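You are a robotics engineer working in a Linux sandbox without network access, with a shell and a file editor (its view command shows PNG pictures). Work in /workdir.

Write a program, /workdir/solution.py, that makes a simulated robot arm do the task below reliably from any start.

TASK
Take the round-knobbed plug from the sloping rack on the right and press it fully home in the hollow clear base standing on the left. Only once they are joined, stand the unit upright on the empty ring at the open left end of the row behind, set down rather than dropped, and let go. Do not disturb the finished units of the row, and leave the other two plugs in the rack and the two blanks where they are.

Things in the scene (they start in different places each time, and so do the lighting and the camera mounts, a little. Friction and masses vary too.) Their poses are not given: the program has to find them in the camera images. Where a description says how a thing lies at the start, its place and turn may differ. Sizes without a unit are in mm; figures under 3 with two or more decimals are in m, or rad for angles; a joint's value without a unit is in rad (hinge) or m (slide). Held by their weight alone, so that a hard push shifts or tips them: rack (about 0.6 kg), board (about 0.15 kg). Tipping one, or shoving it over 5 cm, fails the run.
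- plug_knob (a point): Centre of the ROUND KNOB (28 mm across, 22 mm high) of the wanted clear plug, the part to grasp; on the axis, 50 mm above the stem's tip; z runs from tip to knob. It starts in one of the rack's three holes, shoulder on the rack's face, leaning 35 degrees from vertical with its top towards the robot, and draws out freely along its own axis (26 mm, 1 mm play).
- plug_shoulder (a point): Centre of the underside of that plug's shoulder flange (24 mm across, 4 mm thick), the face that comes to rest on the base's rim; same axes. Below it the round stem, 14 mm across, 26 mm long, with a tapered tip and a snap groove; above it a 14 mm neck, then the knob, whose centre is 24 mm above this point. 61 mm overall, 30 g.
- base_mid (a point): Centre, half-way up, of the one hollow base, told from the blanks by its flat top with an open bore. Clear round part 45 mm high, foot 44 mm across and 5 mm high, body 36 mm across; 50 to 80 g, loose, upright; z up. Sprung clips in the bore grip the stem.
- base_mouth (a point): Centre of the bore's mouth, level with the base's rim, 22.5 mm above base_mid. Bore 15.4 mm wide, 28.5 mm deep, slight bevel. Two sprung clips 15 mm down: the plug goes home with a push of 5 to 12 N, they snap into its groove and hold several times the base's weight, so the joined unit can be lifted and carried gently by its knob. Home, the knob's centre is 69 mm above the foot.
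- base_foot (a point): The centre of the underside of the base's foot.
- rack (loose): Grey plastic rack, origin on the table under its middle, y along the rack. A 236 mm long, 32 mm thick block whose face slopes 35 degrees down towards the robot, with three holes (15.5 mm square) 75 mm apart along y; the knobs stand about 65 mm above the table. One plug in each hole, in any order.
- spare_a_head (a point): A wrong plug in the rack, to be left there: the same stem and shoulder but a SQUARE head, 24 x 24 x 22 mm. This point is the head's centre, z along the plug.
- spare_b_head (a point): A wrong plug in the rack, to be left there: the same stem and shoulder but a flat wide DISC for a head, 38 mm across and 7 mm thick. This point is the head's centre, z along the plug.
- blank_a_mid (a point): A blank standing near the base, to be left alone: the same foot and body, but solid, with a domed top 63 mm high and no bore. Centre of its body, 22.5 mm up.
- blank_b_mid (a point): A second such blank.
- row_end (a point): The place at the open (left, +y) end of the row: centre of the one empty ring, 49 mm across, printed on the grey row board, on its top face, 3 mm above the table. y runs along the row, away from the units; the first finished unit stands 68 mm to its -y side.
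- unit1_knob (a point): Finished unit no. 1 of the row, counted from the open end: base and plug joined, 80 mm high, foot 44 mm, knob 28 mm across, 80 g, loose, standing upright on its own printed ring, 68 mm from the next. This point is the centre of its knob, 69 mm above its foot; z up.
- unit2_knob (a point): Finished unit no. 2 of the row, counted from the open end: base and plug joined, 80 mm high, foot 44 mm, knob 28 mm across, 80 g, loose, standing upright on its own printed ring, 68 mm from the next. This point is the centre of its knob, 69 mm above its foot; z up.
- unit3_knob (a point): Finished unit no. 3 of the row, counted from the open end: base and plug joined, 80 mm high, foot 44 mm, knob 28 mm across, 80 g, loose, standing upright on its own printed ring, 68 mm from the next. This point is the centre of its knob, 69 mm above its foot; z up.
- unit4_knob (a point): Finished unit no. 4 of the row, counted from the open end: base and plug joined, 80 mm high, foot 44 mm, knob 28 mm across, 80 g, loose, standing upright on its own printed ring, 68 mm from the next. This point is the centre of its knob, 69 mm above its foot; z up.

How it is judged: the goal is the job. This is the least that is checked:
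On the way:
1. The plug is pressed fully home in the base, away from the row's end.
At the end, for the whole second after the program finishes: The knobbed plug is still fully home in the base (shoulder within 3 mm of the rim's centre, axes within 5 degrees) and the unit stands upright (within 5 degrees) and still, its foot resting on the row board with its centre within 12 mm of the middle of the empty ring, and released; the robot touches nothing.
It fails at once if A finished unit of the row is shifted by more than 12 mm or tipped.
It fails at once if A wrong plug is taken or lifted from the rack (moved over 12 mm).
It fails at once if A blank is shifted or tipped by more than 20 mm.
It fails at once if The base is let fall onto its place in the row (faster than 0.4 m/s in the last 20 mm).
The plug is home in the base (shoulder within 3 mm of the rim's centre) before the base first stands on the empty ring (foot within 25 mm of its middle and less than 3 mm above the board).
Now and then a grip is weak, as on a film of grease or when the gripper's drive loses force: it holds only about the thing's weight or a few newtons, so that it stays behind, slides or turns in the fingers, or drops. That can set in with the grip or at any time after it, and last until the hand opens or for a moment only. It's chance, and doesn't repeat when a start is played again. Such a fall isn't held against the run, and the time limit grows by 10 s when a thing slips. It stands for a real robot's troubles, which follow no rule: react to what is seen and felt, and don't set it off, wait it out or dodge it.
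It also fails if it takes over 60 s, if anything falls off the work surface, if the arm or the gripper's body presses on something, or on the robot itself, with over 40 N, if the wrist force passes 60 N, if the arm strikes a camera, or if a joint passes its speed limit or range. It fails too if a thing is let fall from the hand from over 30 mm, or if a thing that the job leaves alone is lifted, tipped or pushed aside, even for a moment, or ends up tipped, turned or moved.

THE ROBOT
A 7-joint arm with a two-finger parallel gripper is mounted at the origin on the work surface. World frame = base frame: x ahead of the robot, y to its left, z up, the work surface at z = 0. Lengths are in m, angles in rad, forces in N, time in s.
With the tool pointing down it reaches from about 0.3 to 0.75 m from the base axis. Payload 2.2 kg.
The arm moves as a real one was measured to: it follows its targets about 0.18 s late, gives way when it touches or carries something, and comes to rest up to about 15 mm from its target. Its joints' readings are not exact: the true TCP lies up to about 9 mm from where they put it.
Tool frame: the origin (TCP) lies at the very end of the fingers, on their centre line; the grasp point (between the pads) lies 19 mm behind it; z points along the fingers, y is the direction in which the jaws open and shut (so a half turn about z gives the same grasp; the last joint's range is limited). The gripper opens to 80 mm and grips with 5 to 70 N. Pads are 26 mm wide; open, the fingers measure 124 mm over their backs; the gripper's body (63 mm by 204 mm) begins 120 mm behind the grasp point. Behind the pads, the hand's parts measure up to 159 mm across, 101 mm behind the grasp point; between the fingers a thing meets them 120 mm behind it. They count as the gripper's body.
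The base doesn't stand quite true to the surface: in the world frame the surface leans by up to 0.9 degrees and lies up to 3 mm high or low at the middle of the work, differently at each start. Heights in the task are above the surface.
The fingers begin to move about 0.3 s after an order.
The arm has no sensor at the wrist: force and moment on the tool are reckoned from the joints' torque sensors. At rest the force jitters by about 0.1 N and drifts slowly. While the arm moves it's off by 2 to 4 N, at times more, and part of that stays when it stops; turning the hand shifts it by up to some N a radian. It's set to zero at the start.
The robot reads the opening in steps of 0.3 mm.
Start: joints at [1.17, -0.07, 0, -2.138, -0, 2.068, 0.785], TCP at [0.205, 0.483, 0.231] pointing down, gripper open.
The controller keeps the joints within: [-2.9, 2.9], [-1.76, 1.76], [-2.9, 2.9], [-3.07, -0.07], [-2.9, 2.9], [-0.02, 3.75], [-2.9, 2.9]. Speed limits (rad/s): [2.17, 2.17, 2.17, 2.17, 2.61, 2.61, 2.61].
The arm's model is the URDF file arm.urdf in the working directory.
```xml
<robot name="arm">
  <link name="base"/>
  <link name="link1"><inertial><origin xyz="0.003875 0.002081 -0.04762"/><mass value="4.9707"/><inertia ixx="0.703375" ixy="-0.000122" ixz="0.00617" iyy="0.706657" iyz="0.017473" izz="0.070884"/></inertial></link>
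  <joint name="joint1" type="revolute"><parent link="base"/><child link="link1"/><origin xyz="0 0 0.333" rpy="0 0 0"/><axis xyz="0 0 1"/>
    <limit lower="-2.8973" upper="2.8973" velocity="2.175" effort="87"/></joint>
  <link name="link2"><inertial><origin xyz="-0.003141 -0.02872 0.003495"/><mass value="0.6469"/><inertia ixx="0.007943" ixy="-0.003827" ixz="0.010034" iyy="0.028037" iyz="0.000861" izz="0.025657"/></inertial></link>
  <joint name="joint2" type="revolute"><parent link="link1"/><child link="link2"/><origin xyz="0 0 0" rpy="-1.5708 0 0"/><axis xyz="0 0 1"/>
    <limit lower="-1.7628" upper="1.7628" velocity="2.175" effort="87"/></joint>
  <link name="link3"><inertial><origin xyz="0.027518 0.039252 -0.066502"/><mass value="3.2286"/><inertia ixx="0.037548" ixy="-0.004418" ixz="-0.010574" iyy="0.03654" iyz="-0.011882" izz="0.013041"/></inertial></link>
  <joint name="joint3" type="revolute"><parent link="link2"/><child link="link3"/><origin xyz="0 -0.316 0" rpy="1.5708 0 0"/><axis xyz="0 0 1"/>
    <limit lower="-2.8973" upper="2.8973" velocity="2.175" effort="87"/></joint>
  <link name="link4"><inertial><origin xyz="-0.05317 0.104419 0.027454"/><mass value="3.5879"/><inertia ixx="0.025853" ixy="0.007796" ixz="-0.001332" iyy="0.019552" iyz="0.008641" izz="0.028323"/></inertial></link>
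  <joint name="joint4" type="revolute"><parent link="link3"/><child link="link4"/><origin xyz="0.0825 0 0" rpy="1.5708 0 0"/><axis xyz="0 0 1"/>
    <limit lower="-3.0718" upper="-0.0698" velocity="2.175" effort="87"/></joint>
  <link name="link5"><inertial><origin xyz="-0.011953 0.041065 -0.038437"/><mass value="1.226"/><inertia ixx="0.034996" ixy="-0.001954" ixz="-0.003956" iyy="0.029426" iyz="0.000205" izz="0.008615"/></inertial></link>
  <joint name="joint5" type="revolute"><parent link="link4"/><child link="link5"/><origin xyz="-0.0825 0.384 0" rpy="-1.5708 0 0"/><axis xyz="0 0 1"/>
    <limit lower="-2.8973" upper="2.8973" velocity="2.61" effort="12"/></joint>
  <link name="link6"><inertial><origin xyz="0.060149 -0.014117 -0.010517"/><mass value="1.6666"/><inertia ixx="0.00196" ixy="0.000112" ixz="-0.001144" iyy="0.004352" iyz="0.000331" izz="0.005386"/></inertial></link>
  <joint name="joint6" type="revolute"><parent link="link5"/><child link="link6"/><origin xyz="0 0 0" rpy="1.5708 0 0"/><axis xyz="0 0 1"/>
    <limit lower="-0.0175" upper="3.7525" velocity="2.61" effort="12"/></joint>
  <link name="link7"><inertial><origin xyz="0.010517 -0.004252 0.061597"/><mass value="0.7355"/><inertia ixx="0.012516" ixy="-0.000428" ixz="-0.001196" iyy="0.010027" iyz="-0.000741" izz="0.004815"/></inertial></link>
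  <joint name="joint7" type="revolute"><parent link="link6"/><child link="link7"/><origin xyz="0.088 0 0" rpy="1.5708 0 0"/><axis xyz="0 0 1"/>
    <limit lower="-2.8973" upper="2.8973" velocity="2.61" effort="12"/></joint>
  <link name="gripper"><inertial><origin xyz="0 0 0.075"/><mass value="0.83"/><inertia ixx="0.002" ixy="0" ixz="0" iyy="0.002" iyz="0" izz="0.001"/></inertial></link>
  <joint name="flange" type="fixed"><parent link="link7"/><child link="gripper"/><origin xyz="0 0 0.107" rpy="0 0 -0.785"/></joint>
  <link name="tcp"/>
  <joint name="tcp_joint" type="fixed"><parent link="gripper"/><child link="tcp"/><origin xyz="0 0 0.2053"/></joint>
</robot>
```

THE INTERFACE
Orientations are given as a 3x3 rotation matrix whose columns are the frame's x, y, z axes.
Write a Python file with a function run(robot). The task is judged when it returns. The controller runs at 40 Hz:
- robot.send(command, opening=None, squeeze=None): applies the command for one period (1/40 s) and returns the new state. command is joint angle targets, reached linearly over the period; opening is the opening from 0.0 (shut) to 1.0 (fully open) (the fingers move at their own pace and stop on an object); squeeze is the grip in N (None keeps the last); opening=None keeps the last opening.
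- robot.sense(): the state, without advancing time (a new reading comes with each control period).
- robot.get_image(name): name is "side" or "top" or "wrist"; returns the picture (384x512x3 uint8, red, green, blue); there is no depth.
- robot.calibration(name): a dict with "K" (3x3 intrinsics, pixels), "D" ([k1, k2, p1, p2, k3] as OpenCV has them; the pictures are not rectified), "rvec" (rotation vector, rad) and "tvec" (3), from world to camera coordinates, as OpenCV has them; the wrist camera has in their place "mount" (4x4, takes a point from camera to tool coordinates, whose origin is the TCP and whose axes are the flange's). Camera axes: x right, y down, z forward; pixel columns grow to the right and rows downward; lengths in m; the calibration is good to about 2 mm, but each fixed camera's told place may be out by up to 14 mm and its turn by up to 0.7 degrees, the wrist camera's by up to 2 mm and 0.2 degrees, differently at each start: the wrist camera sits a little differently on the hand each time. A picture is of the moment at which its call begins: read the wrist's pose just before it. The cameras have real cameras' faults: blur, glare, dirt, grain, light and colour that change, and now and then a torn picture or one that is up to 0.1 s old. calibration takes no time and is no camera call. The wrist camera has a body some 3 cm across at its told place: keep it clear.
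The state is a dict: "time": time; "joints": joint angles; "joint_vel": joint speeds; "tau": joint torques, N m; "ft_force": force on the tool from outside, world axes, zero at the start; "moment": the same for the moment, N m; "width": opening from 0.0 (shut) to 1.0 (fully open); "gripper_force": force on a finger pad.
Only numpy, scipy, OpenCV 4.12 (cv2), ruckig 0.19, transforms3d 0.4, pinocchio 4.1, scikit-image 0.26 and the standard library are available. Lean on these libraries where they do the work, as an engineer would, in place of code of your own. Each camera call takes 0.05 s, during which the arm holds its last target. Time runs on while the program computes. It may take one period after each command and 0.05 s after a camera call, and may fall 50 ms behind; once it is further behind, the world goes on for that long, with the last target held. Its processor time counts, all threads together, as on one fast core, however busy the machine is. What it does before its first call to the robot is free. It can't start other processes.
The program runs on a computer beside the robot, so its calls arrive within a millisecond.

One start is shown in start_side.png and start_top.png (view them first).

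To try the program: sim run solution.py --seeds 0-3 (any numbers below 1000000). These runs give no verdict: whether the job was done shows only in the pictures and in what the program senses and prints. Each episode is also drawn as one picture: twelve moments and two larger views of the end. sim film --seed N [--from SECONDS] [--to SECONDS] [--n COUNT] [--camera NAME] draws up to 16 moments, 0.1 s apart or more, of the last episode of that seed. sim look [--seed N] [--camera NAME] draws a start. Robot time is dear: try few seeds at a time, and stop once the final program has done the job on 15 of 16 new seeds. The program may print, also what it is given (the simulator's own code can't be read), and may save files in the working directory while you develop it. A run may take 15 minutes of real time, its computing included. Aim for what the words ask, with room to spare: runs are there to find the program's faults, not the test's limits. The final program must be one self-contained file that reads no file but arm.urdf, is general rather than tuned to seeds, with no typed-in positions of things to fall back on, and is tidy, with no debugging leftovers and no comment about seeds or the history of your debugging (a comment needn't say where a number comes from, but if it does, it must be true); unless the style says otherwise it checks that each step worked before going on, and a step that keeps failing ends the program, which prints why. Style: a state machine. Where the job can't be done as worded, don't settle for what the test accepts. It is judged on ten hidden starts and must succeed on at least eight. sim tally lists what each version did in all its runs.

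View /workdir/start_side.png

View /workdir/start_top.png

```bash
cd /workdir; ls -la; sim --help; sim run --help; sim look --help; sim film --help; nproc; python -V
```

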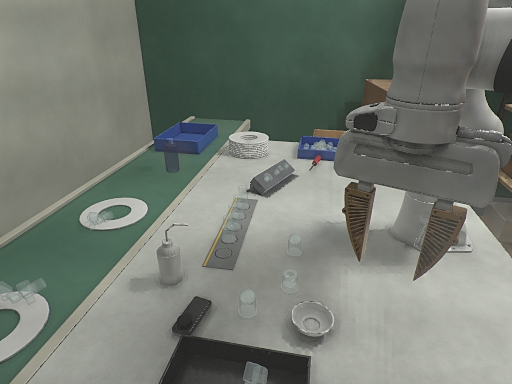

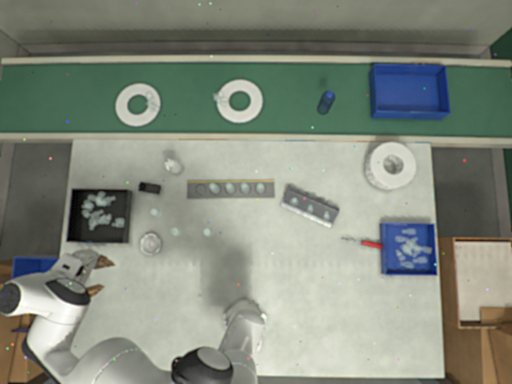

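```text
total 500
drwxr-xr-x  3 agent agent   4096 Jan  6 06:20 .
drwxr-xr-x 23 root  root    4096 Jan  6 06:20 ..
-rw-r--r--  1 agent agent   3568 Jan  1  1970 arm.urdf
drwxr-xr-x  2 agent agent   4096 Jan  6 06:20 pics
-rw-r--r--  1 agent agent 247527 Jan  1  1970 start_side.png
-rw-r--r--  1 agent agent 245274 Jan  1  1970 start_top.png
usage: sim [-h] {run,look,film,tally} ...

positional arguments:
  {run,look,film,tally}

options:
  -h, --help            show this help message and exit
usage: sim run [-h] [--seeds SEEDS] [--film] program

positional arguments:
  program

options:
  -h, --help     show this help message and exit
  --seeds SEEDS
  --film
usage: sim look [-h] [--seed SEED] [--camera CAMERA]

options:
  -h, --help       show this help message and exit
  --seed SEED
  --camera CAMERA
usage: sim film [-h] [--seed SEED] [--from START] [--to STOP] [--n N]
                [--camera CAMERA]

options:
  -h, --help       show this help message and exit
  --seed SEED
  --from START
  --to STOP
  --n N
  --camera CAMERA
4
Python 3.13.15
```

```bash
cd /workdir; for s in 0 1 2 3 4 5; do for c in top side wrist; do sim look --seed $s --camera $c; done; done; ls pics; sim tally
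```

```text
picture: /workdir/pics/look_1.png
picture: /workdir/pics/look_2.png
picture: /workdir/pics/look_3.png
picture: /workdir/pics/look_4.png
picture: /workdir/pics/look_5.png
picture: /workdir/pics/look_6.png
picture: /workdir/pics/look_7.png
picture: /workdir/pics/look_8.png
picture: /workdir/pics/look_9.png
picture: /workdir/pics/look_10.png
picture: /workdir/pics/look_11.png
picture: /workdir/pics/look_12.png
picture: /workdir/pics/look_13.png
picture: /workdir/pics/look_14.png
picture: /workdir/pics/look_15.png
picture: /workdir/pics/look_16.png
picture: /workdir/pics/look_17.png
picture: /workdir/pics/look_18.png
look_1.png
look_10.png
look_11.png
look_12.png
look_13.png
look_14.png
look_15.png
look_16.png
look_17.png
look_18.png
look_2.png
look_3.png
look_4.png
look_5.png
look_6.png
look_7.png
look_8.png
look_9.png
no runs yet
```

```bash
cd /workdir; mkdir -p dev; python -c "
import cv2,numpy as np
for k,n in enumerate(['top','side','wrist']):
    im=[cv2.imread(f'pics/look_{3*s+k+1}.png') for s in range(6)]
    print(im[0].shape)
    cv2.imwrite(f'dev/m_{n}.png',np.vstack([np.hstack(im[:3]),np.hstack(im[3:])]))
"
```

View /workdir/dev/m_top.png

View /workdir/dev/m_side.png

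View /workdir/dev/m_wrist.png

```text
(384, 512, 3)
(384, 512, 3)
(384, 512, 3)
```

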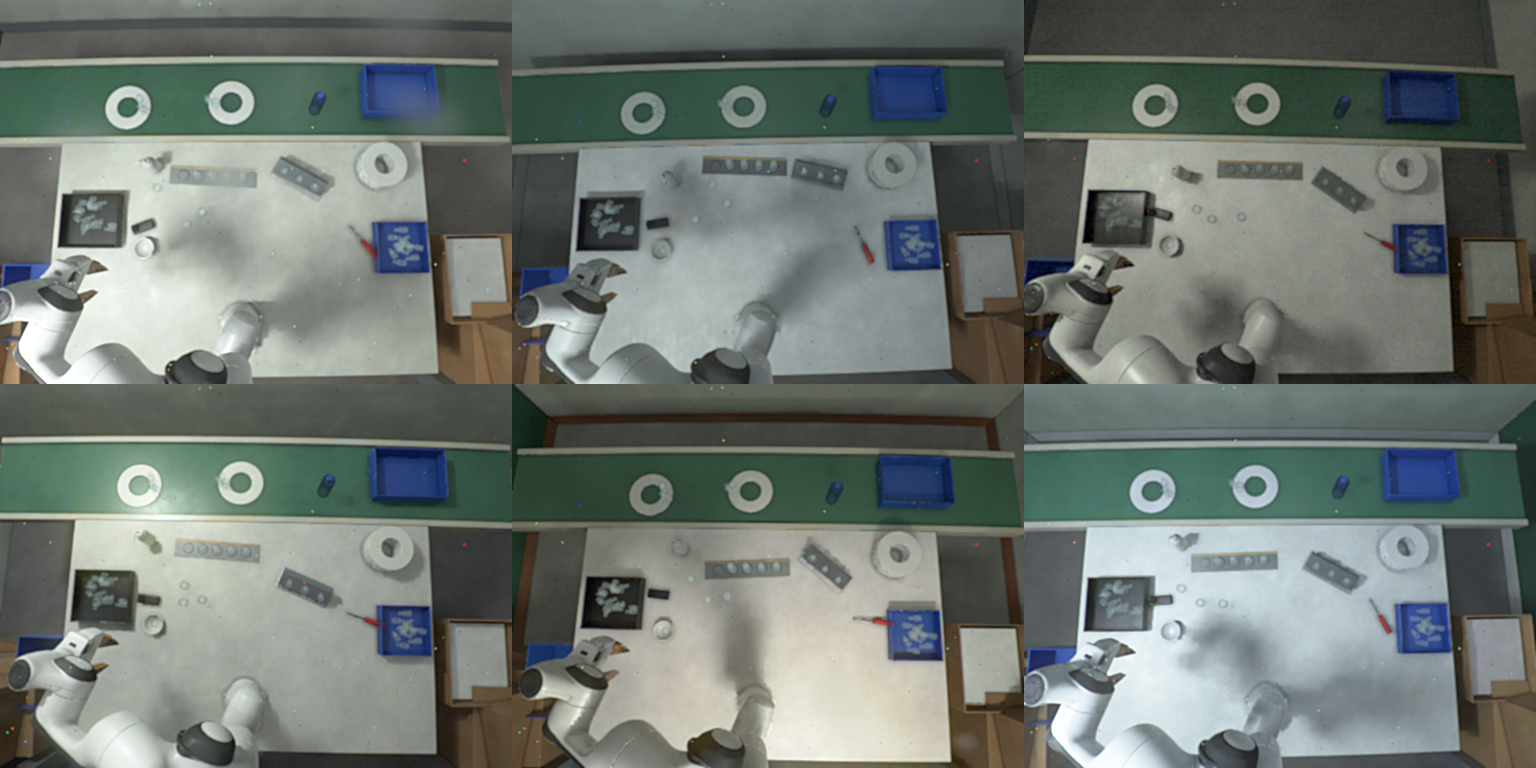

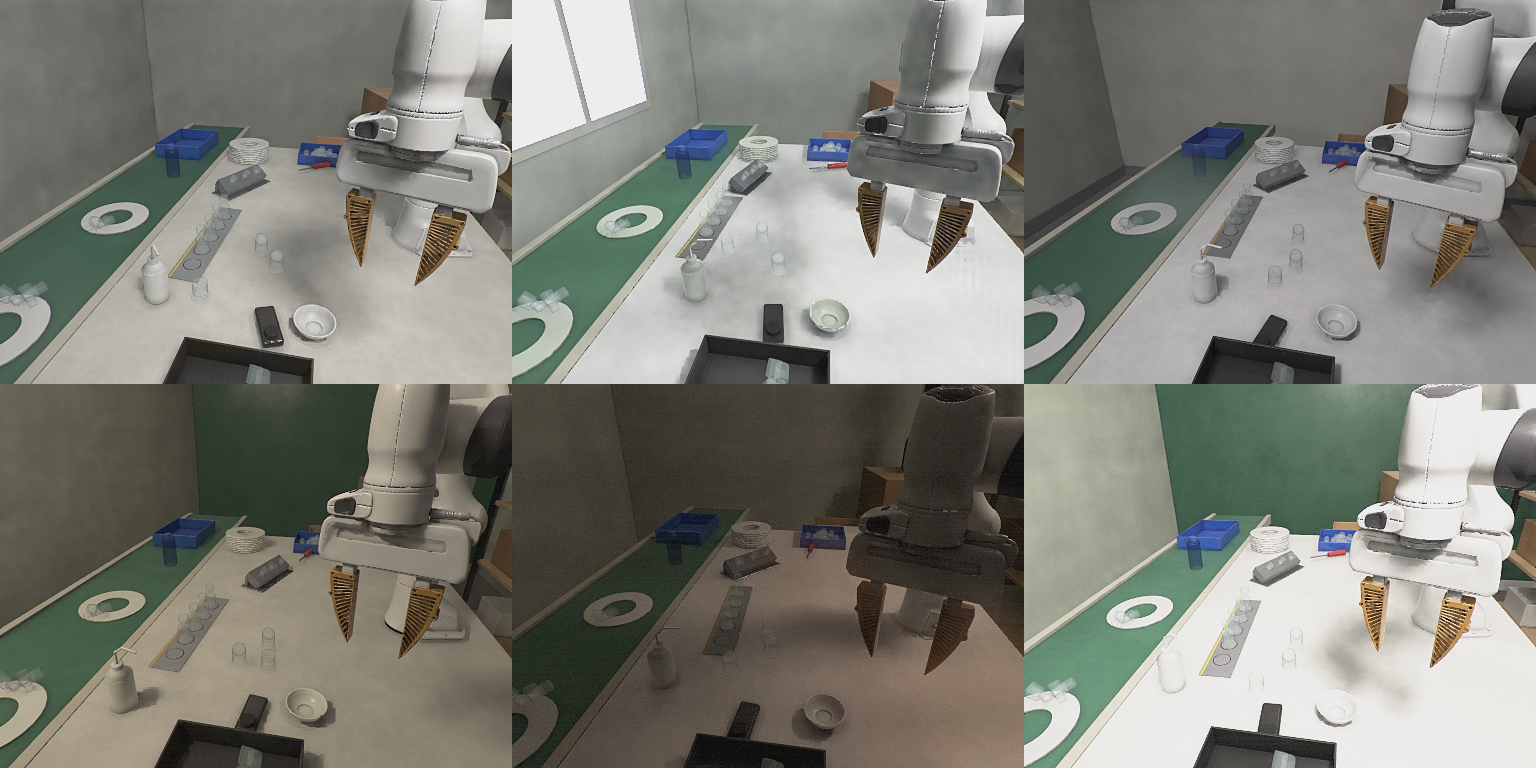

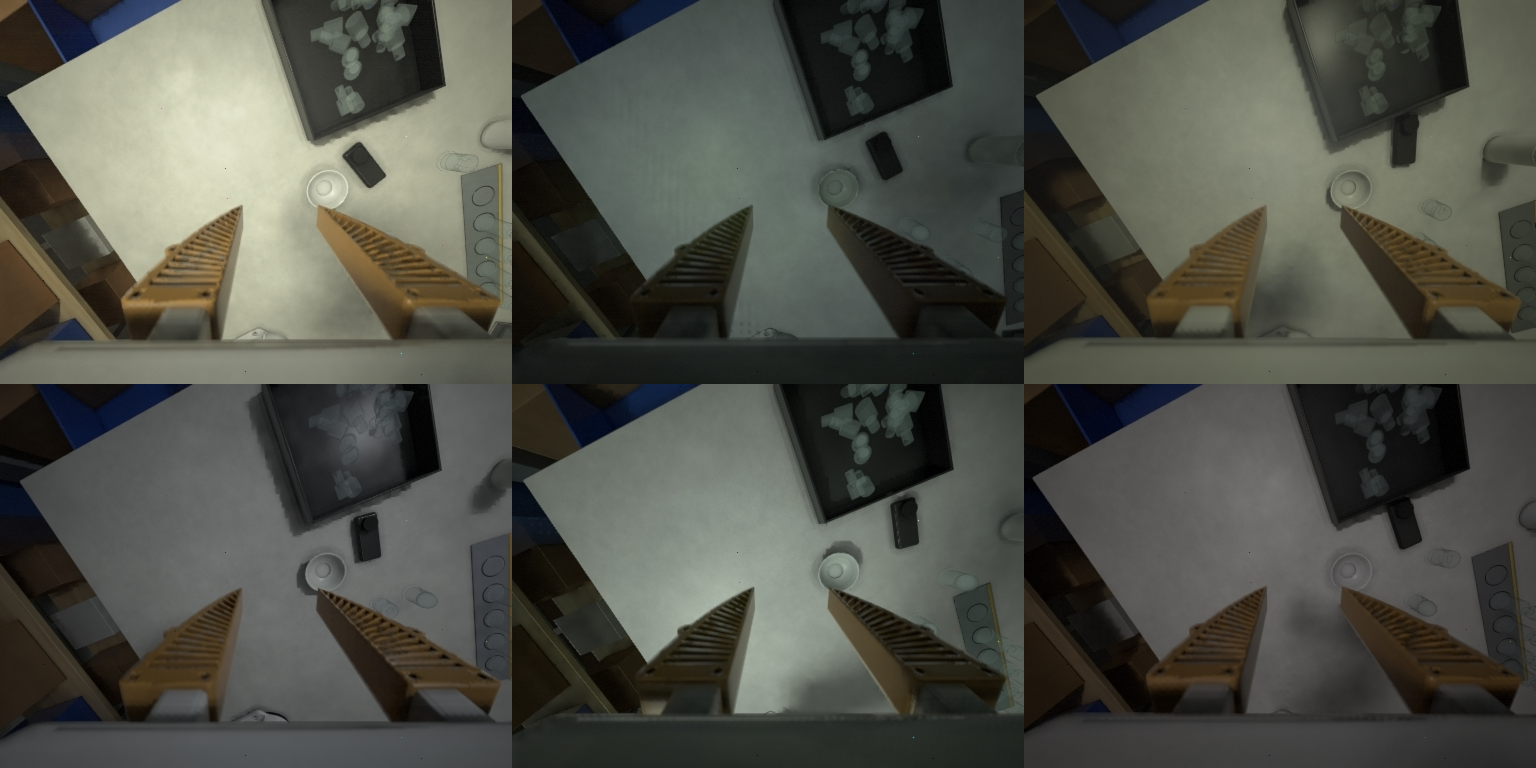

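```bash
cd /workdir; cat > dev/p0.py <<'E'
import numpy as np, pickle
def run(robot):
    np.set_printoptions(precision=4,suppress=True)
    for n in ['side','top','wrist']:
        print(n, robot.calibration(n))
    print(robot.sense())
    pickle.dump({n:(robot.calibration(n),robot.get_image(n)) for n in ['side','top','wrist']},open('dev/c0.pkl','wb'))
E
time sim run dev/p0.py --seeds 0
```

```text
seed 0: ran (1.45 s)
  peaks (forces smoothed over 0.04 s; joint_speed as a share of its limit): {'wrist_N': 0.06, 'joint_speed': 0.0}
  printed:
    side {'K': array([[330.0053,   0.    , 255.5   ],
           [  0.    , 330.0053, 191.5   ],
           [  0.    ,   0.    ,   1.    ]]), 'D': array([-0.,  0.,  0.,  0.,  0.]), 'rvec': array([ 0.2637, -2.5817,  1.6197]), 'tvec': array([0.4943, 0.1422, 1.0223])}
    top {'K': array([[267.2   ,   0.    , 258.4714],
           [  0.    , 267.2   , 197.4429],
           [  0.    ,   0.    ,   1.    ]]), 'D': array([-0.0299,  0.    ,  0.    ,  0.    ,  0.    ]), 'rvec': array([ 2.1363, -2.1653,  0.1343]), 'tvec': array([-0.0736,  0.5283,  1.15  ])}
    wrist {'K': array([[183.5356,   0.    , 259.8904],
           [  0.    , 184.0923, 190.7472],
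           [  0.    ,   0.    ,   1.    ]]), 'D': array([0., 0., 0., 0., 0.]), 'mount': array([[-0.0002, -0.9669, -0.2552,  0.0743],
           [ 1.    , -0.0002, -0.0002, -0.0215],
           [ 0.0002, -0.2552,  0.9669, -0.1854],
           [ 0.    ,  0.    ,  0.    ,  1.    ]])}
    {'time': 0.0, 'joints': array([ 1.17  , -0.071 , -0.    , -2.1371, -0.    ,  2.0676,  0.785 ]), 'joint_vel': array([-0.0011, -0.0007, -0.0011,  0.0007,  0.0006,  0.0025,  0.0001]), 'tau': array([ -0.1581, -27.6495,  -0.1452,  22.4295,   0.5551,   2.349 ,
             0.1815]), 'ft_force': array([0., 0., 0.]), 'moment': array([-0.0016, -0.0011, -0.0025]), 'gripper_force': 0.0, 'width': 1.0002484472049689}
1 run

real	0m14.376s
user	0m0.039s
sys	0m0.008s
```

```bash
cd /workdir; cat > dev/rect.py <<'E'
import cv2,numpy as np,pickle
d=pickle.load(open('dev/c0.pkl','rb'))
c,im=d['top']
xs=np.arange(0.85,0.0,-0.001);ys=np.arange(0.6,-0.6,-0.001)
X,Y=np.meshgrid(xs,ys,indexing='ij')
p=cv2.projectPoints(np.stack([X,Y,0*X],-1).reshape(-1,3),c['rvec'],c['tvec'],c['K'],c['D'])[0].reshape(*X.shape,2).astype('f4')
o=cv2.remap(im,p,None,cv2.INTER_CUBIC)[...,::-1].copy()
for x in np.arange(0.1,0.85,0.1): cv2.putText(o,f'{x:.1f}',(0,int((0.85-x)*1000)),0,.5,(0,0,255))
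for y in np.arange(-.5,0.55,0.1): cv2.putText(o,f'|{y:.1f}',(int((0.6-y)*1000),20),0,.5,(0,0,255))
cv2.imwrite('dev/o.png',o)
for n in ['top','side']:
    c=d[n][0];print(-cv2.Rodrigues(c['rvec'])[0].T@c['tvec'])
E
python dev/rect.py
```

View /workdir/dev/o.png

```text
[ 0.37258858 -0.08692702  1.2085746 ]
[0.33557886 0.93765953 0.56376439]
```

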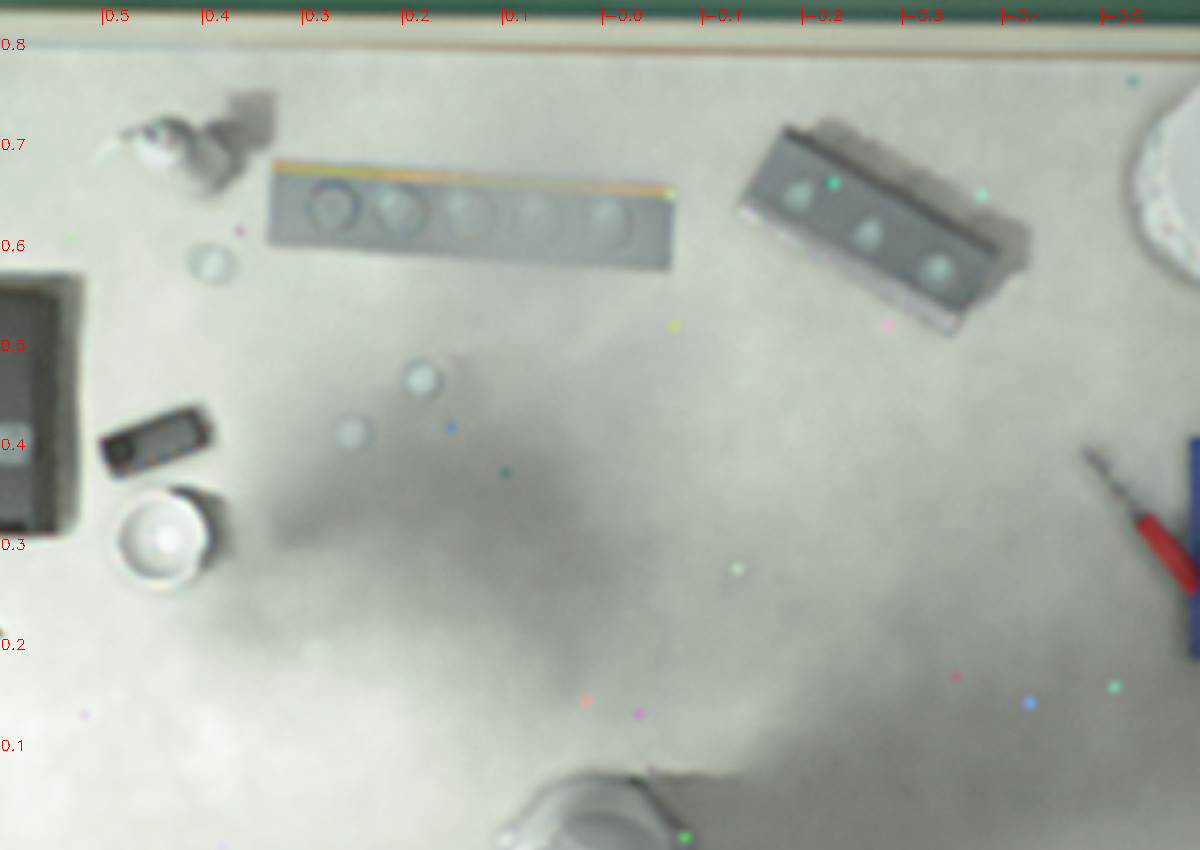

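```bash
cd /workdir; cat > dev/p1.py <<'E'
import numpy as np, pickle, pinocchio as pin
from scipy.spatial.transform import Rotation as Rot
M=pin.buildModelFromUrdf('arm.urdf');Dt=M.createData();F=M.getFrameId('tcp')
def fk(q):
    pin.framesForwardKinematics(M,Dt,q);return Dt.oMf[F].homogeneous.copy()
def ik(T,q):
    q=q.copy()
    for i in range(6):
        C=fk(q);e=np.r_[T[:3,3]-C[:3,3],pin.log3(T[:3,:3]@C[:3,:3].T)]
        J=pin.computeFrameJacobian(M,Dt,q,F,pin.LOCAL_WORLD_ALIGNED)
        Ji=J.T@np.linalg.inv(J@J.T+1e-5*np.eye(6))
        n=np.zeros(7);n[2]=-q[2]*0.02
        q+=Ji@e+(np.eye(7)-Ji@J)@n
    return q
def pose(p,yaw=0,tilt=0):
    T=np.eye(4);T[:3,:3]=(Rot.from_euler('z',yaw)*Rot.from_euler('y',-tilt)*Rot.from_euler('x',np.pi)).as_matrix();T[:3,3]=p;return T
def run(robot):
    s=robot.sense();q=s['joints'].copy();log=[];shots=[]
    cal={n:robot.calibration(n) for n in ['side','top','wrist']}
    top=robot.get_image('top');side=robot.get_image('side')
    def send(q,**k):
        s=robot.send(q,**k);log.append((q.copy(),s))
    def move(T,dur,wait=0.8):
        nonlocal q
        A=fk(q);w=pin.log3(T[:3,:3]@A[:3,:3].T);n=int(dur*40)
        for i in range(1,n+1):
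            u=i/n;u=u**3*(10-15*u+6*u*u);B=np.eye(4);B[:3,:3]=pin.exp3(w*u)@A[:3,:3];B[:3,3]=A[:3,3]+u*(T[:3,3]-A[:3,3]);q=ik(B,q);send(q)
        for i in range(int(wait*40)):send(q)
        for i in range(3):
            s=robot.sense();shots.append((fk(s['joints']),robot.get_image('wrist'),s['time']))
        C=fk(s['joints']);print(np.round(T[:3,3],3),np.round(1000*(C[:3,3]-T[:3,3]),1),np.round(np.degrees(pin.log3(C[:3,:3]@T[:3,:3].T)),2),np.round(s['ft_force'],2))
    move(pose([0.40,0.28,0.16]),1.8)
    move(pose([0.41,0.25,0.09]),1.2)
    move(pose([0.465,0.18,0.075]),1.2)
    move(pose([0.465,0.18,0.12]),.8,.3)
    move(pose([0.55,0.35,0.12]),1.2)
    move(pose([0.62,0.25,0.12]),1.2)
    move(pose([0.56,-0.24,0.17],-0.52,0.3),2.2)
    ax=Rot.from_euler('z',-0.52).apply([-np.sin(.61),0,np.cos(.61)])
    k=np.array([0.595,-0.262,0.065])
    move(pose(k+ax*0.08,-0.52,0.61),1.2)
    move(pose(k+ax*0.035,-0.52,0.61),1.0)
    pickle.dump(dict(cal=cal,top=top,side=side,log=log,shots=shots),open('dev/e0.pkl','wb'))
E
time sim run dev/p1.py --seeds 0
python -c "
import cv2,numpy as np,pickle
d=pickle.load(open('dev/e0.pkl','rb'))
im=[s[1][...,::-1] for s in d['shots'][::3]]
cv2.imwrite('dev/o.png',np.vstack([np.hstack(im[i:i+3]) for i in (0,3,6)]))
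"; python -c "import matplotlib; print(matplotlib.__version__)"
```

View /workdir/dev/o.png

```text
seed 0: ran (21.5 s, 0.25 s of it while the program computed)
  peaks (forces smoothed over 0.04 s; joint_speed as a share of its limit): {'wrist_N': 1.28, 'joint_speed': 0.86}
  printed:
    [0.4  0.28 0.16] [ 0.6 -0.4  4.3] [-0.08  0.66  0.78] [ 3.69 -3.21 -1.72]
    [0.41 0.25 0.09] [0.9 1.3 3.1] [-0.36  0.53 -1.43] [ 3.97 -3.84 -0.89]
    [0.465 0.18  0.075] [-6.5 -2.1  2.3] [-0.27  0.27 -1.34] [ 3.36 -3.04 -0.41]
    [0.465 0.18  0.12 ] [ 1.4  1.7 -3.2] [ 0.11 -0.31 -1.34] [ 4.12 -4.05 -0.47]
    [0.55 0.35 0.12] [-3.1 -2.   1.1] [ 0.81 -0.03  0.7 ] [ 3.15 -4.37  0.14]
    [0.62 0.25 0.12] [-2.7 -3.7  1.5] [-0.31 -0.63 -1.4 ] [ 4.36 -3.69 -1.46]
    [ 0.56 -0.24  0.17] [ 3.6 -1.6 -1.5] [ 0.04  0.86 -1.04] [ 3.37 -7.77  0.97]
    [ 0.555 -0.239  0.131] [-7.5  1.3  0.2] [-0.47  0.85 -0.04] [ 1.77 -8.23  0.82]
    [ 0.578 -0.252  0.094] [-6.7  1.1  0.3] [-0.65  0.8  -0.09] [ 2.38 -5.73  2.18]
seed 0 drawn, picture: /workdir/pics/film_2_0.png
1 run

real	0m49.752s
user	0m0.037s
sys	0m0.008s
Traceback (most recent call last):
  File "<string>", line 1, in <module>
    import matplotlib; print(matplotlib.__version__)
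    ^^^^^^^^^^^^^^^^^
ModuleNotFoundError: No module named 'matplotlib'
```

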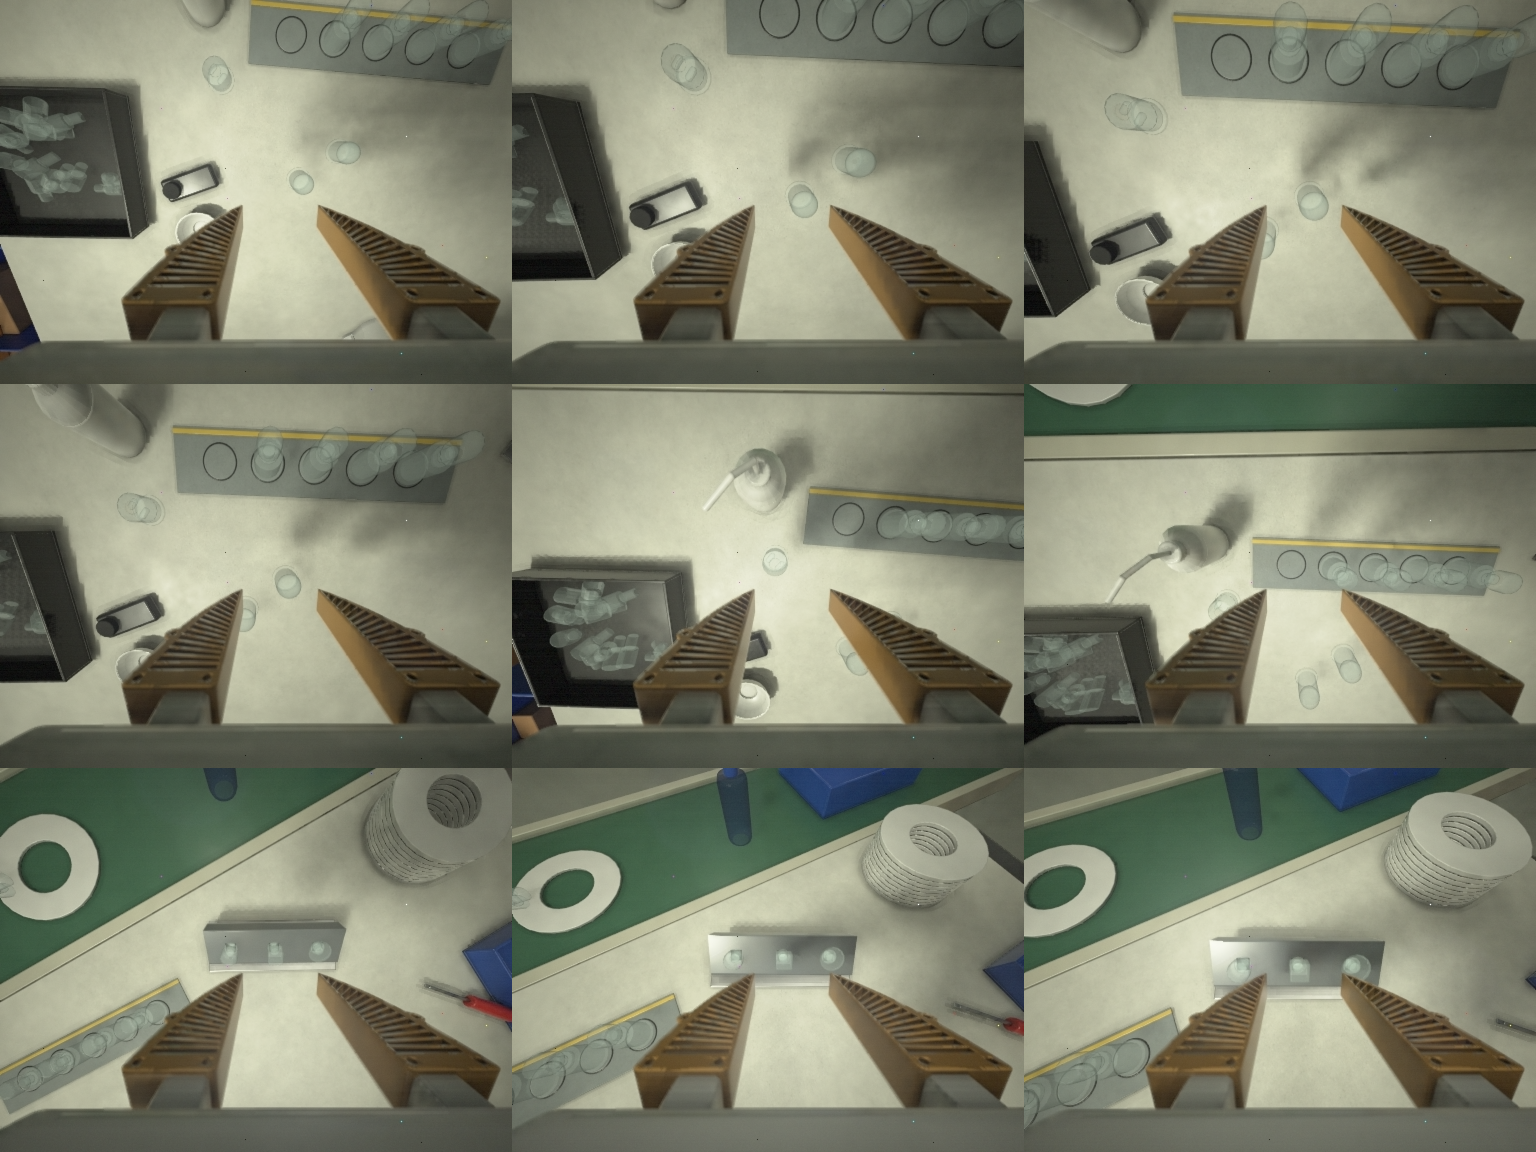

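```bash
cd /workdir; cat > dev/z.py <<'E'
import cv2,numpy as np,pickle
d=pickle.load(open('dev/e0.pkl','rb'))
def crop(i,u,v,r=40):
    im=d['shots'][3*i][1][...,::-1].astype('f4')
    c=cv2.resize(im[v-r:v+r,u-r:u+r],(380,380),interpolation=cv2.INTER_CUBIC)
    lo,hi=np.percentile(c,[1,99.5]);return np.clip((c-lo)/(hi-lo)*255,0,255).astype('u1')
L=[crop(1,175,68),crop(2,112,112),crop(4,263,177,25),crop(3,140,125),crop(1,343,162),crop(1,291,200,25),crop(2,288,202,25),crop(2,265,50,50),crop(8,215,200,25),crop(8,275,200,25),crop(8,332,200,25),crop(6,275,180,65)]
cv2.imwrite('dev/o.png',np.vstack([np.hstack(L[i:i+4]) for i in (0,4,8)]))
np.set_printoptions(precision=1,suppress=True,linewidth=150)
for q,s in d['log'][60:240:4]: print(round(s['time'],2),(s['joints']-q)*1000,s['ft_force'])
E
python dev/z.py
```

View /workdir/dev/o.png

```text
1.62 [ 61.   -4.8 -26.8  24.1   8.9 -41.  -88.9] [ 4.1 -2.2 -0.7]
1.73 [ 53.1  -6.6 -36.5  18.9   7.3 -35.9 -69.7] [ 3.6 -2.9 -1.4]
1.82 [ 44.4  -4.1 -42.4  17.3   5.9 -31.2 -52.1] [ 4.7 -3.9 -0.2]
1.93 [ 34.3  -0.5 -40.4  17.3   4.9 -27.8 -38.5] [ 4.8 -3.3 -1.5]
2.02 [ 22.3   1.5 -29.7  17.3   4.9 -26.  -30.4] [ 4.  -2.  -1.6]
2.12 [ 17.6   2.  -23.1  17.3   4.9 -25.6 -25.2] [ 3.3 -2.9 -2.3]
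2.23 [ 16.1   2.  -20.   17.3   4.9 -25.5 -22.2] [ 3.2 -2.8 -1.9]
2.33 [ 15.5   2.  -18.7  17.3   4.9 -25.5 -20.9] [ 3.1 -3.  -1.5]
2.42 [ 15.1   2.  -18.3  17.2   4.9 -25.5 -20.5] [ 3.  -2.9 -1.8]
2.52 [ 14.7   2.  -18.3  17.3   4.9 -25.4 -20.5] [ 3.3 -3.2 -1.7]
2.62 [ 14.5   2.  -18.3  17.3   4.9 -25.5 -20.5] [ 3.6 -3.3 -1.7]
2.88 [ 16.8   2.  -20.5  17.3   4.6 -25.5 -20.3] [ 3.6 -3.3 -1.8]
2.98 [ 24.4   1.2 -27.4  18.3   3.7 -27.3 -19. ] [ 3.7 -3.2 -1.7]
3.08 [ 27.8  -1.9 -28.4  22.6   3.  -34.5 -16. ] [ 4.4 -3.1 -1.8]
3.17 [ 29.5  -7.7 -26.1  29.6   2.4 -46.6 -10.8] [ 4.1 -3.6 -1. ]
3.27 [ 31.  -15.  -23.1  36.5   2.1 -60.   -3.3] [ 3.4 -3.1  1.5]
3.38 [ 32.6 -22.  -20.6  41.3   1.7 -71.4   5.9] [ 3.5 -3.9  0.7]
3.48 [ 33.9 -27.2 -19.1  42.9   1.3 -78.3  16. ] [ 2.9 -2.9  1.2]
3.58 [ 34.5 -29.3 -18.7  41.4   0.8 -79.5  25.9] [ 3.2 -3.3 -0.2]
3.67 [ 34.2 -27.7 -19.1  37.5   0.4 -74.8  33.9] [ 3.  -2.8  0.3]
3.77 [ 32.7 -22.2 -20.1  32.2  -0.  -65.1  36.1] [ 3.9 -5.   0.3]
3.88 [ 30.  -14.  -21.5  26.9  -0.2 -52.3  34.2] [ 3.4 -3.8 -0.6]
3.98 [ 26.8  -4.9 -22.6  22.3  -0.2 -39.4  30.7] [ 3.7 -3.8 -0.7]
4.08 [ 23.4   2.  -22.1  19.5  -0.2 -30.   27.8] [ 3.5 -2.9 -0.3]
4.17 [ 19.7   4.4 -19.3  18.7  -0.2 -26.5  26.7] [ 4.  -3.1 -0.1]
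4.28 [ 18.3   4.4 -17.5  18.7  -0.2 -25.8  26.6] [ 4.6 -3.4 -0. ]
4.38 [ 17.9   4.4 -16.6  18.7  -0.2 -25.5  26.6] [ 4.1 -3.7 -0.9]
4.47 [ 17.8   4.4 -16.2  18.7  -0.2 -25.4  26.6] [ 4.1 -3.7 -0.9]
4.58 [ 17.7   4.4 -16.1  18.7  -0.2 -25.4  26.6] [ 4.1 -3.9 -0.9]
4.67 [ 17.7   4.4 -16.1  18.7  -0.2 -25.4  26.6] [ 3.9 -3.8 -0.9]
4.78 [ 17.6   4.4 -16.1  18.8  -0.2 -25.4  26.6] [ 3.9 -4.  -0.7]
5.03 [ 18.2   4.4 -16.7  18.7  -0.2 -25.4  26.6] [ 3.8 -3.9 -0.9]
5.12 [ 21.2   3.9 -17.9  18.5  -0.2 -25.7  28.4] [ 3.7 -4.  -0.9]
5.22 [ 25.8   1.5 -15.7  17.4  -0.2 -26.9  35.3] [ 3.7 -3.9 -0.3]
5.33 [ 32.8  -3.3 -11.4  14.9  -0.4 -28.9  46.6] [ 3.5 -2.9 -2.2]
5.42 [ 39.8 -10.7  -5.6  10.7  -0.8 -31.3  59.8] [ 3.  -4.  -0.4]
5.53 [ 44.6 -19.1   1.    4.5  -1.5 -32.3  71.6] [ 3.5 -3.9 -0.2]
5.62 [ 46.6 -26.8   5.9  -3.7  -2.5 -30.9  79.5] [ 3.3 -2.6 -1.7]
5.72 [ 47.2 -32.7   5.8 -12.8  -3.6 -26.9  81.4] [ 5.  -3.5  0.8]
5.83 [ 45.  -36.3   2.1 -21.8  -4.4 -21.1  77. ] [ 3.4 -3.2 -0.9]
5.92 [ 39.8 -36.9  -2.9 -27.9  -4.8 -15.2  67.7] [ 3.8 -4.1 -1.2]
6.03 [ 32.5 -33.6  -7.7 -28.2  -4.6 -11.6  55.5] [ 2.7 -2.6 -1. ]
6.12 [ 26.  -27.9 -13.1 -24.3  -3.9  -9.8  42.8] [ 3.7 -3.9 -1.6]
6.22 [ 21.3 -22.5 -17.3 -19.7  -3.3  -9.2  33.2] [ 4.1 -5.1 -1.2]
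6.33 [ 17.4 -19.4 -17.3 -16.9  -3.3  -9.1  28.9] [ 3.6 -3.  -0.8]
```

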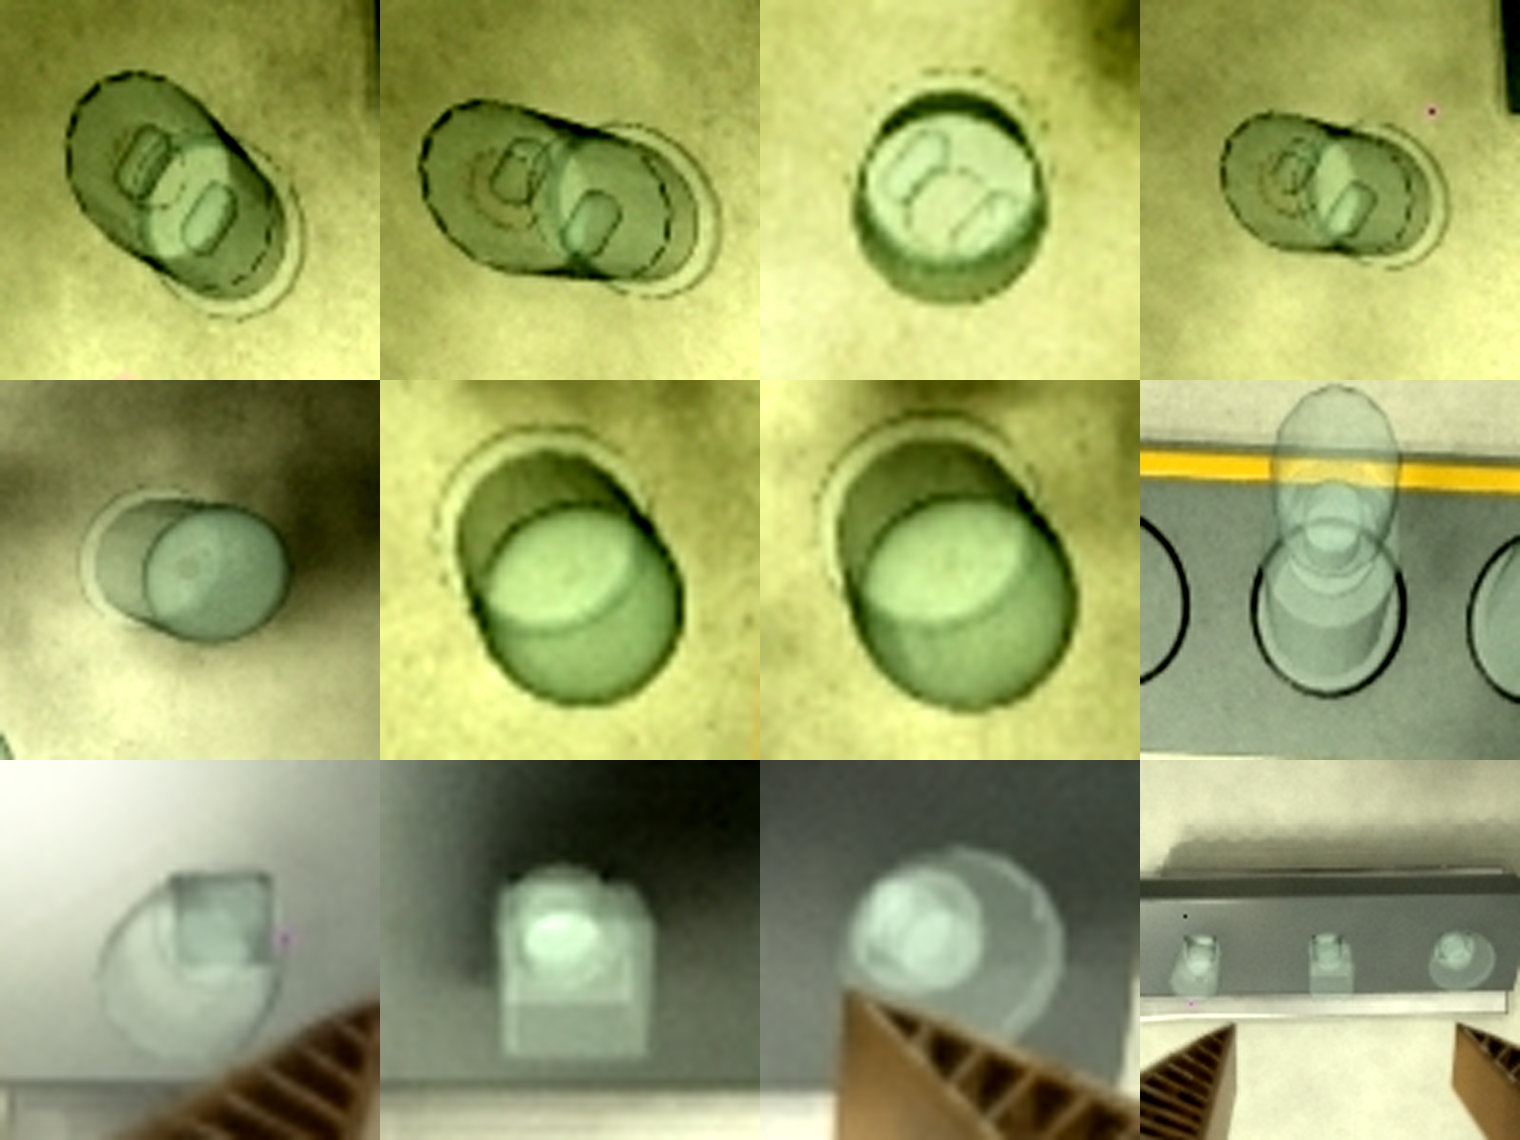

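```bash
cd /workdir; cat > dev/ident.py <<'E'
import numpy as np,pickle,pinocchio as pin
from scipy.optimize import least_squares
from scipy.signal import savgol_filter as sg
np.set_printoptions(precision=3,suppress=True,linewidth=160)
d=pickle.load(open('dev/e0.pkl','rb'))
M=pin.buildModelFromUrdf('arm.urdf');D=M.createData();F=M.getFrameId('gripper')
t=np.array([s['time'] for q,s in d['log']]);qc=np.array([q for q,s in d['log']]);q=np.array([s['joints'] for _,s in d['log']]);v=np.array([s['joint_vel'] for _,s in d['log']])
a=sg(v,5,2,deriv=1,delta=.025,axis=0)
J=np.array([pin.computeFrameJacobian(M,D,x,F,pin.LOCAL_WORLD_ALIGNED).copy() for x in q])
ine=np.array([pin.rnea(M,D,x,y,z)-pin.computeGeneralizedGravity(M,D,x) for x,y,z in zip(q,v,a)])
mask=np.abs(v)>0.02
def res(p,ret=False):
    Kq,Dq,f,b0,arm=p[:35].reshape(5,7);kx,kr,dx,dr,dl=p[35:]
    e=np.stack([np.interp(t-dl,t,qc[:,j]) for j in range(7)],1)-q
    w=np.einsum('nij,nj->ni',J,e)*np.repeat([kx,kr],3)-np.einsum('nij,nj->ni',J,v)*np.repeat([dx,dr],3)
    tau=Kq*e-Dq*v+np.einsum('nij,ni->nj',J,w)-ine-arm*a-b0
    r=tau-f*np.sign(v)
    if ret:return tau,r
    return np.r_[r[mask],(Kq-[40,30,50,25,35,25,10])*.1,(kx-750)*.002,b0*1,(arm-.1)*3]
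p0=np.r_[[40,30,50,25,35,25,10],[4,6,5,5,3,2,1],np.ones(7),np.zeros(7),np.ones(7)*.1,750,15,37,2,.02]
r=least_squares(res,p0,loss='soft_l1',f_scale=.1,x_scale=np.abs(p0)+.1)
print(r.x[:35].reshape(5,7),r.x[35:]);tau,rr=res(r.x,True)
print([round(rr[mask[:,j],j].std(),3) for j in range(7)])
for i in range(100,len(t),50):print(t[i],tau[i],v[i])
E
python dev/ident.py
```

```text
[[10.573 21.481 43.212 17.622 18.023 23.428  3.798]
 [ 2.902  4.745  5.082  4.666  2.151  3.121  0.724]
 [ 0.341  0.894  0.492  0.932  0.389  0.407  0.287]
 [ 0.198 -0.205  0.221 -0.156  0.     0.082 -0.055]
 [-0.223 -0.113  0.13   0.096  0.08   0.109  0.026]] [322.398  10.444  34.27    1.354   0.042]
[np.float64(0.161), np.float64(0.096), np.float64(0.179), np.float64(0.136), np.float64(0.296), np.float64(0.044), np.float64(0.038)]
2.625 [-0.242  0.713  0.671 -0.856 -0.022  0.416  0.277] [-0.001 -0.     0.     0.001 -0.002  0.001  0.   ]
4.025 [-0.204  0.956  0.636 -1.124 -0.204  0.371 -0.314] [-0.056  0.071  0.026 -0.028  0.001  0.097 -0.031]
5.425 [-0.308  0.899  0.133 -0.789 -0.205  0.42  -0.298] [-0.11   0.008 -0.001 -0.001 -0.001  0.019 -0.112]
6.675 [-0.234  0.813  0.566  0.849 -0.117  0.33  -0.297] [ 0.    -0.     0.001  0.    -0.    -0.001  0.001]
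8.075 [-0.317 -1.052  0.515  0.805 -0.171 -0.399 -0.284] [-0.007 -0.053  0.009  0.     0.001 -0.05  -0.   ]
9.475 [ 0.369  0.936  0.079  0.948 -0.193 -0.395  0.273] [ 0.156  0.477 -0.001  0.657 -0.001 -0.213  0.152]
10.875 [ 0.177  0.93  -0.552  0.893 -0.116 -0.41   0.083] [ 0.002  0.    -0.054  0.002  0.    -0.002 -0.   ]
12.125 [ 0.106  0.955  0.559  0.888  0.056 -0.423 -0.307] [-0.     0.001 -0.     0.003  0.001 -0.003 -0.001]
13.525 [-0.341 -0.845 -0.492 -0.966 -0.44   0.405 -0.26 ] [-0.293 -0.39  -0.124 -0.557 -0.093  0.31  -0.045]
14.775 [-0.431 -0.629  0.356 -0.695  0.212  0.498 -0.271] [-0.272  0.     0.132 -0.001 -0.     0.061 -0.056]
16.175 [-0.433 -0.84   0.426 -0.856 -0.126  0.508 -0.163] [-0.063 -0.     0.06  -0.086  0.001  0.2   -0.001]
17.425 [-0.508  0.675  0.287  1.182 -0.381  0.425  0.275] [ 0.001  0.002  0.007  0.015 -0.    -0.001  0.031]
18.825 [-0.494  0.698  0.438  1.255 -0.327  0.358  0.257] [-0.093  0.275  0.093  0.272 -0.48  -0.002  0.491]
```

```bash
cd /workdir; mkdir -p dev/top; for s in 0 1 2 3 4 5; do cp pics/look_$((3*s+1)).png dev/top/$s.png; done; time (for s in $(seq 6 29); do f=$(sim look --seed $s --camera top | awk '{print $2}'); cp $f dev/top/$s.png; done); python -c "
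import cv2,numpy as np
im=[cv2.imread(f'dev/top/{s}.png')[120:290,70:420] for s in range(6,30)]
cv2.imwrite('dev/o.png',cv2.resize(np.vstack([np.hstack(im[i:i+4]) for i in range(0,24,4)]),None,fx=1.25,fy=1.25))
"
```

View /workdir/dev/o.png

```text

real	1m58.176s
user	0m1.102s
sys	0m0.536s
```

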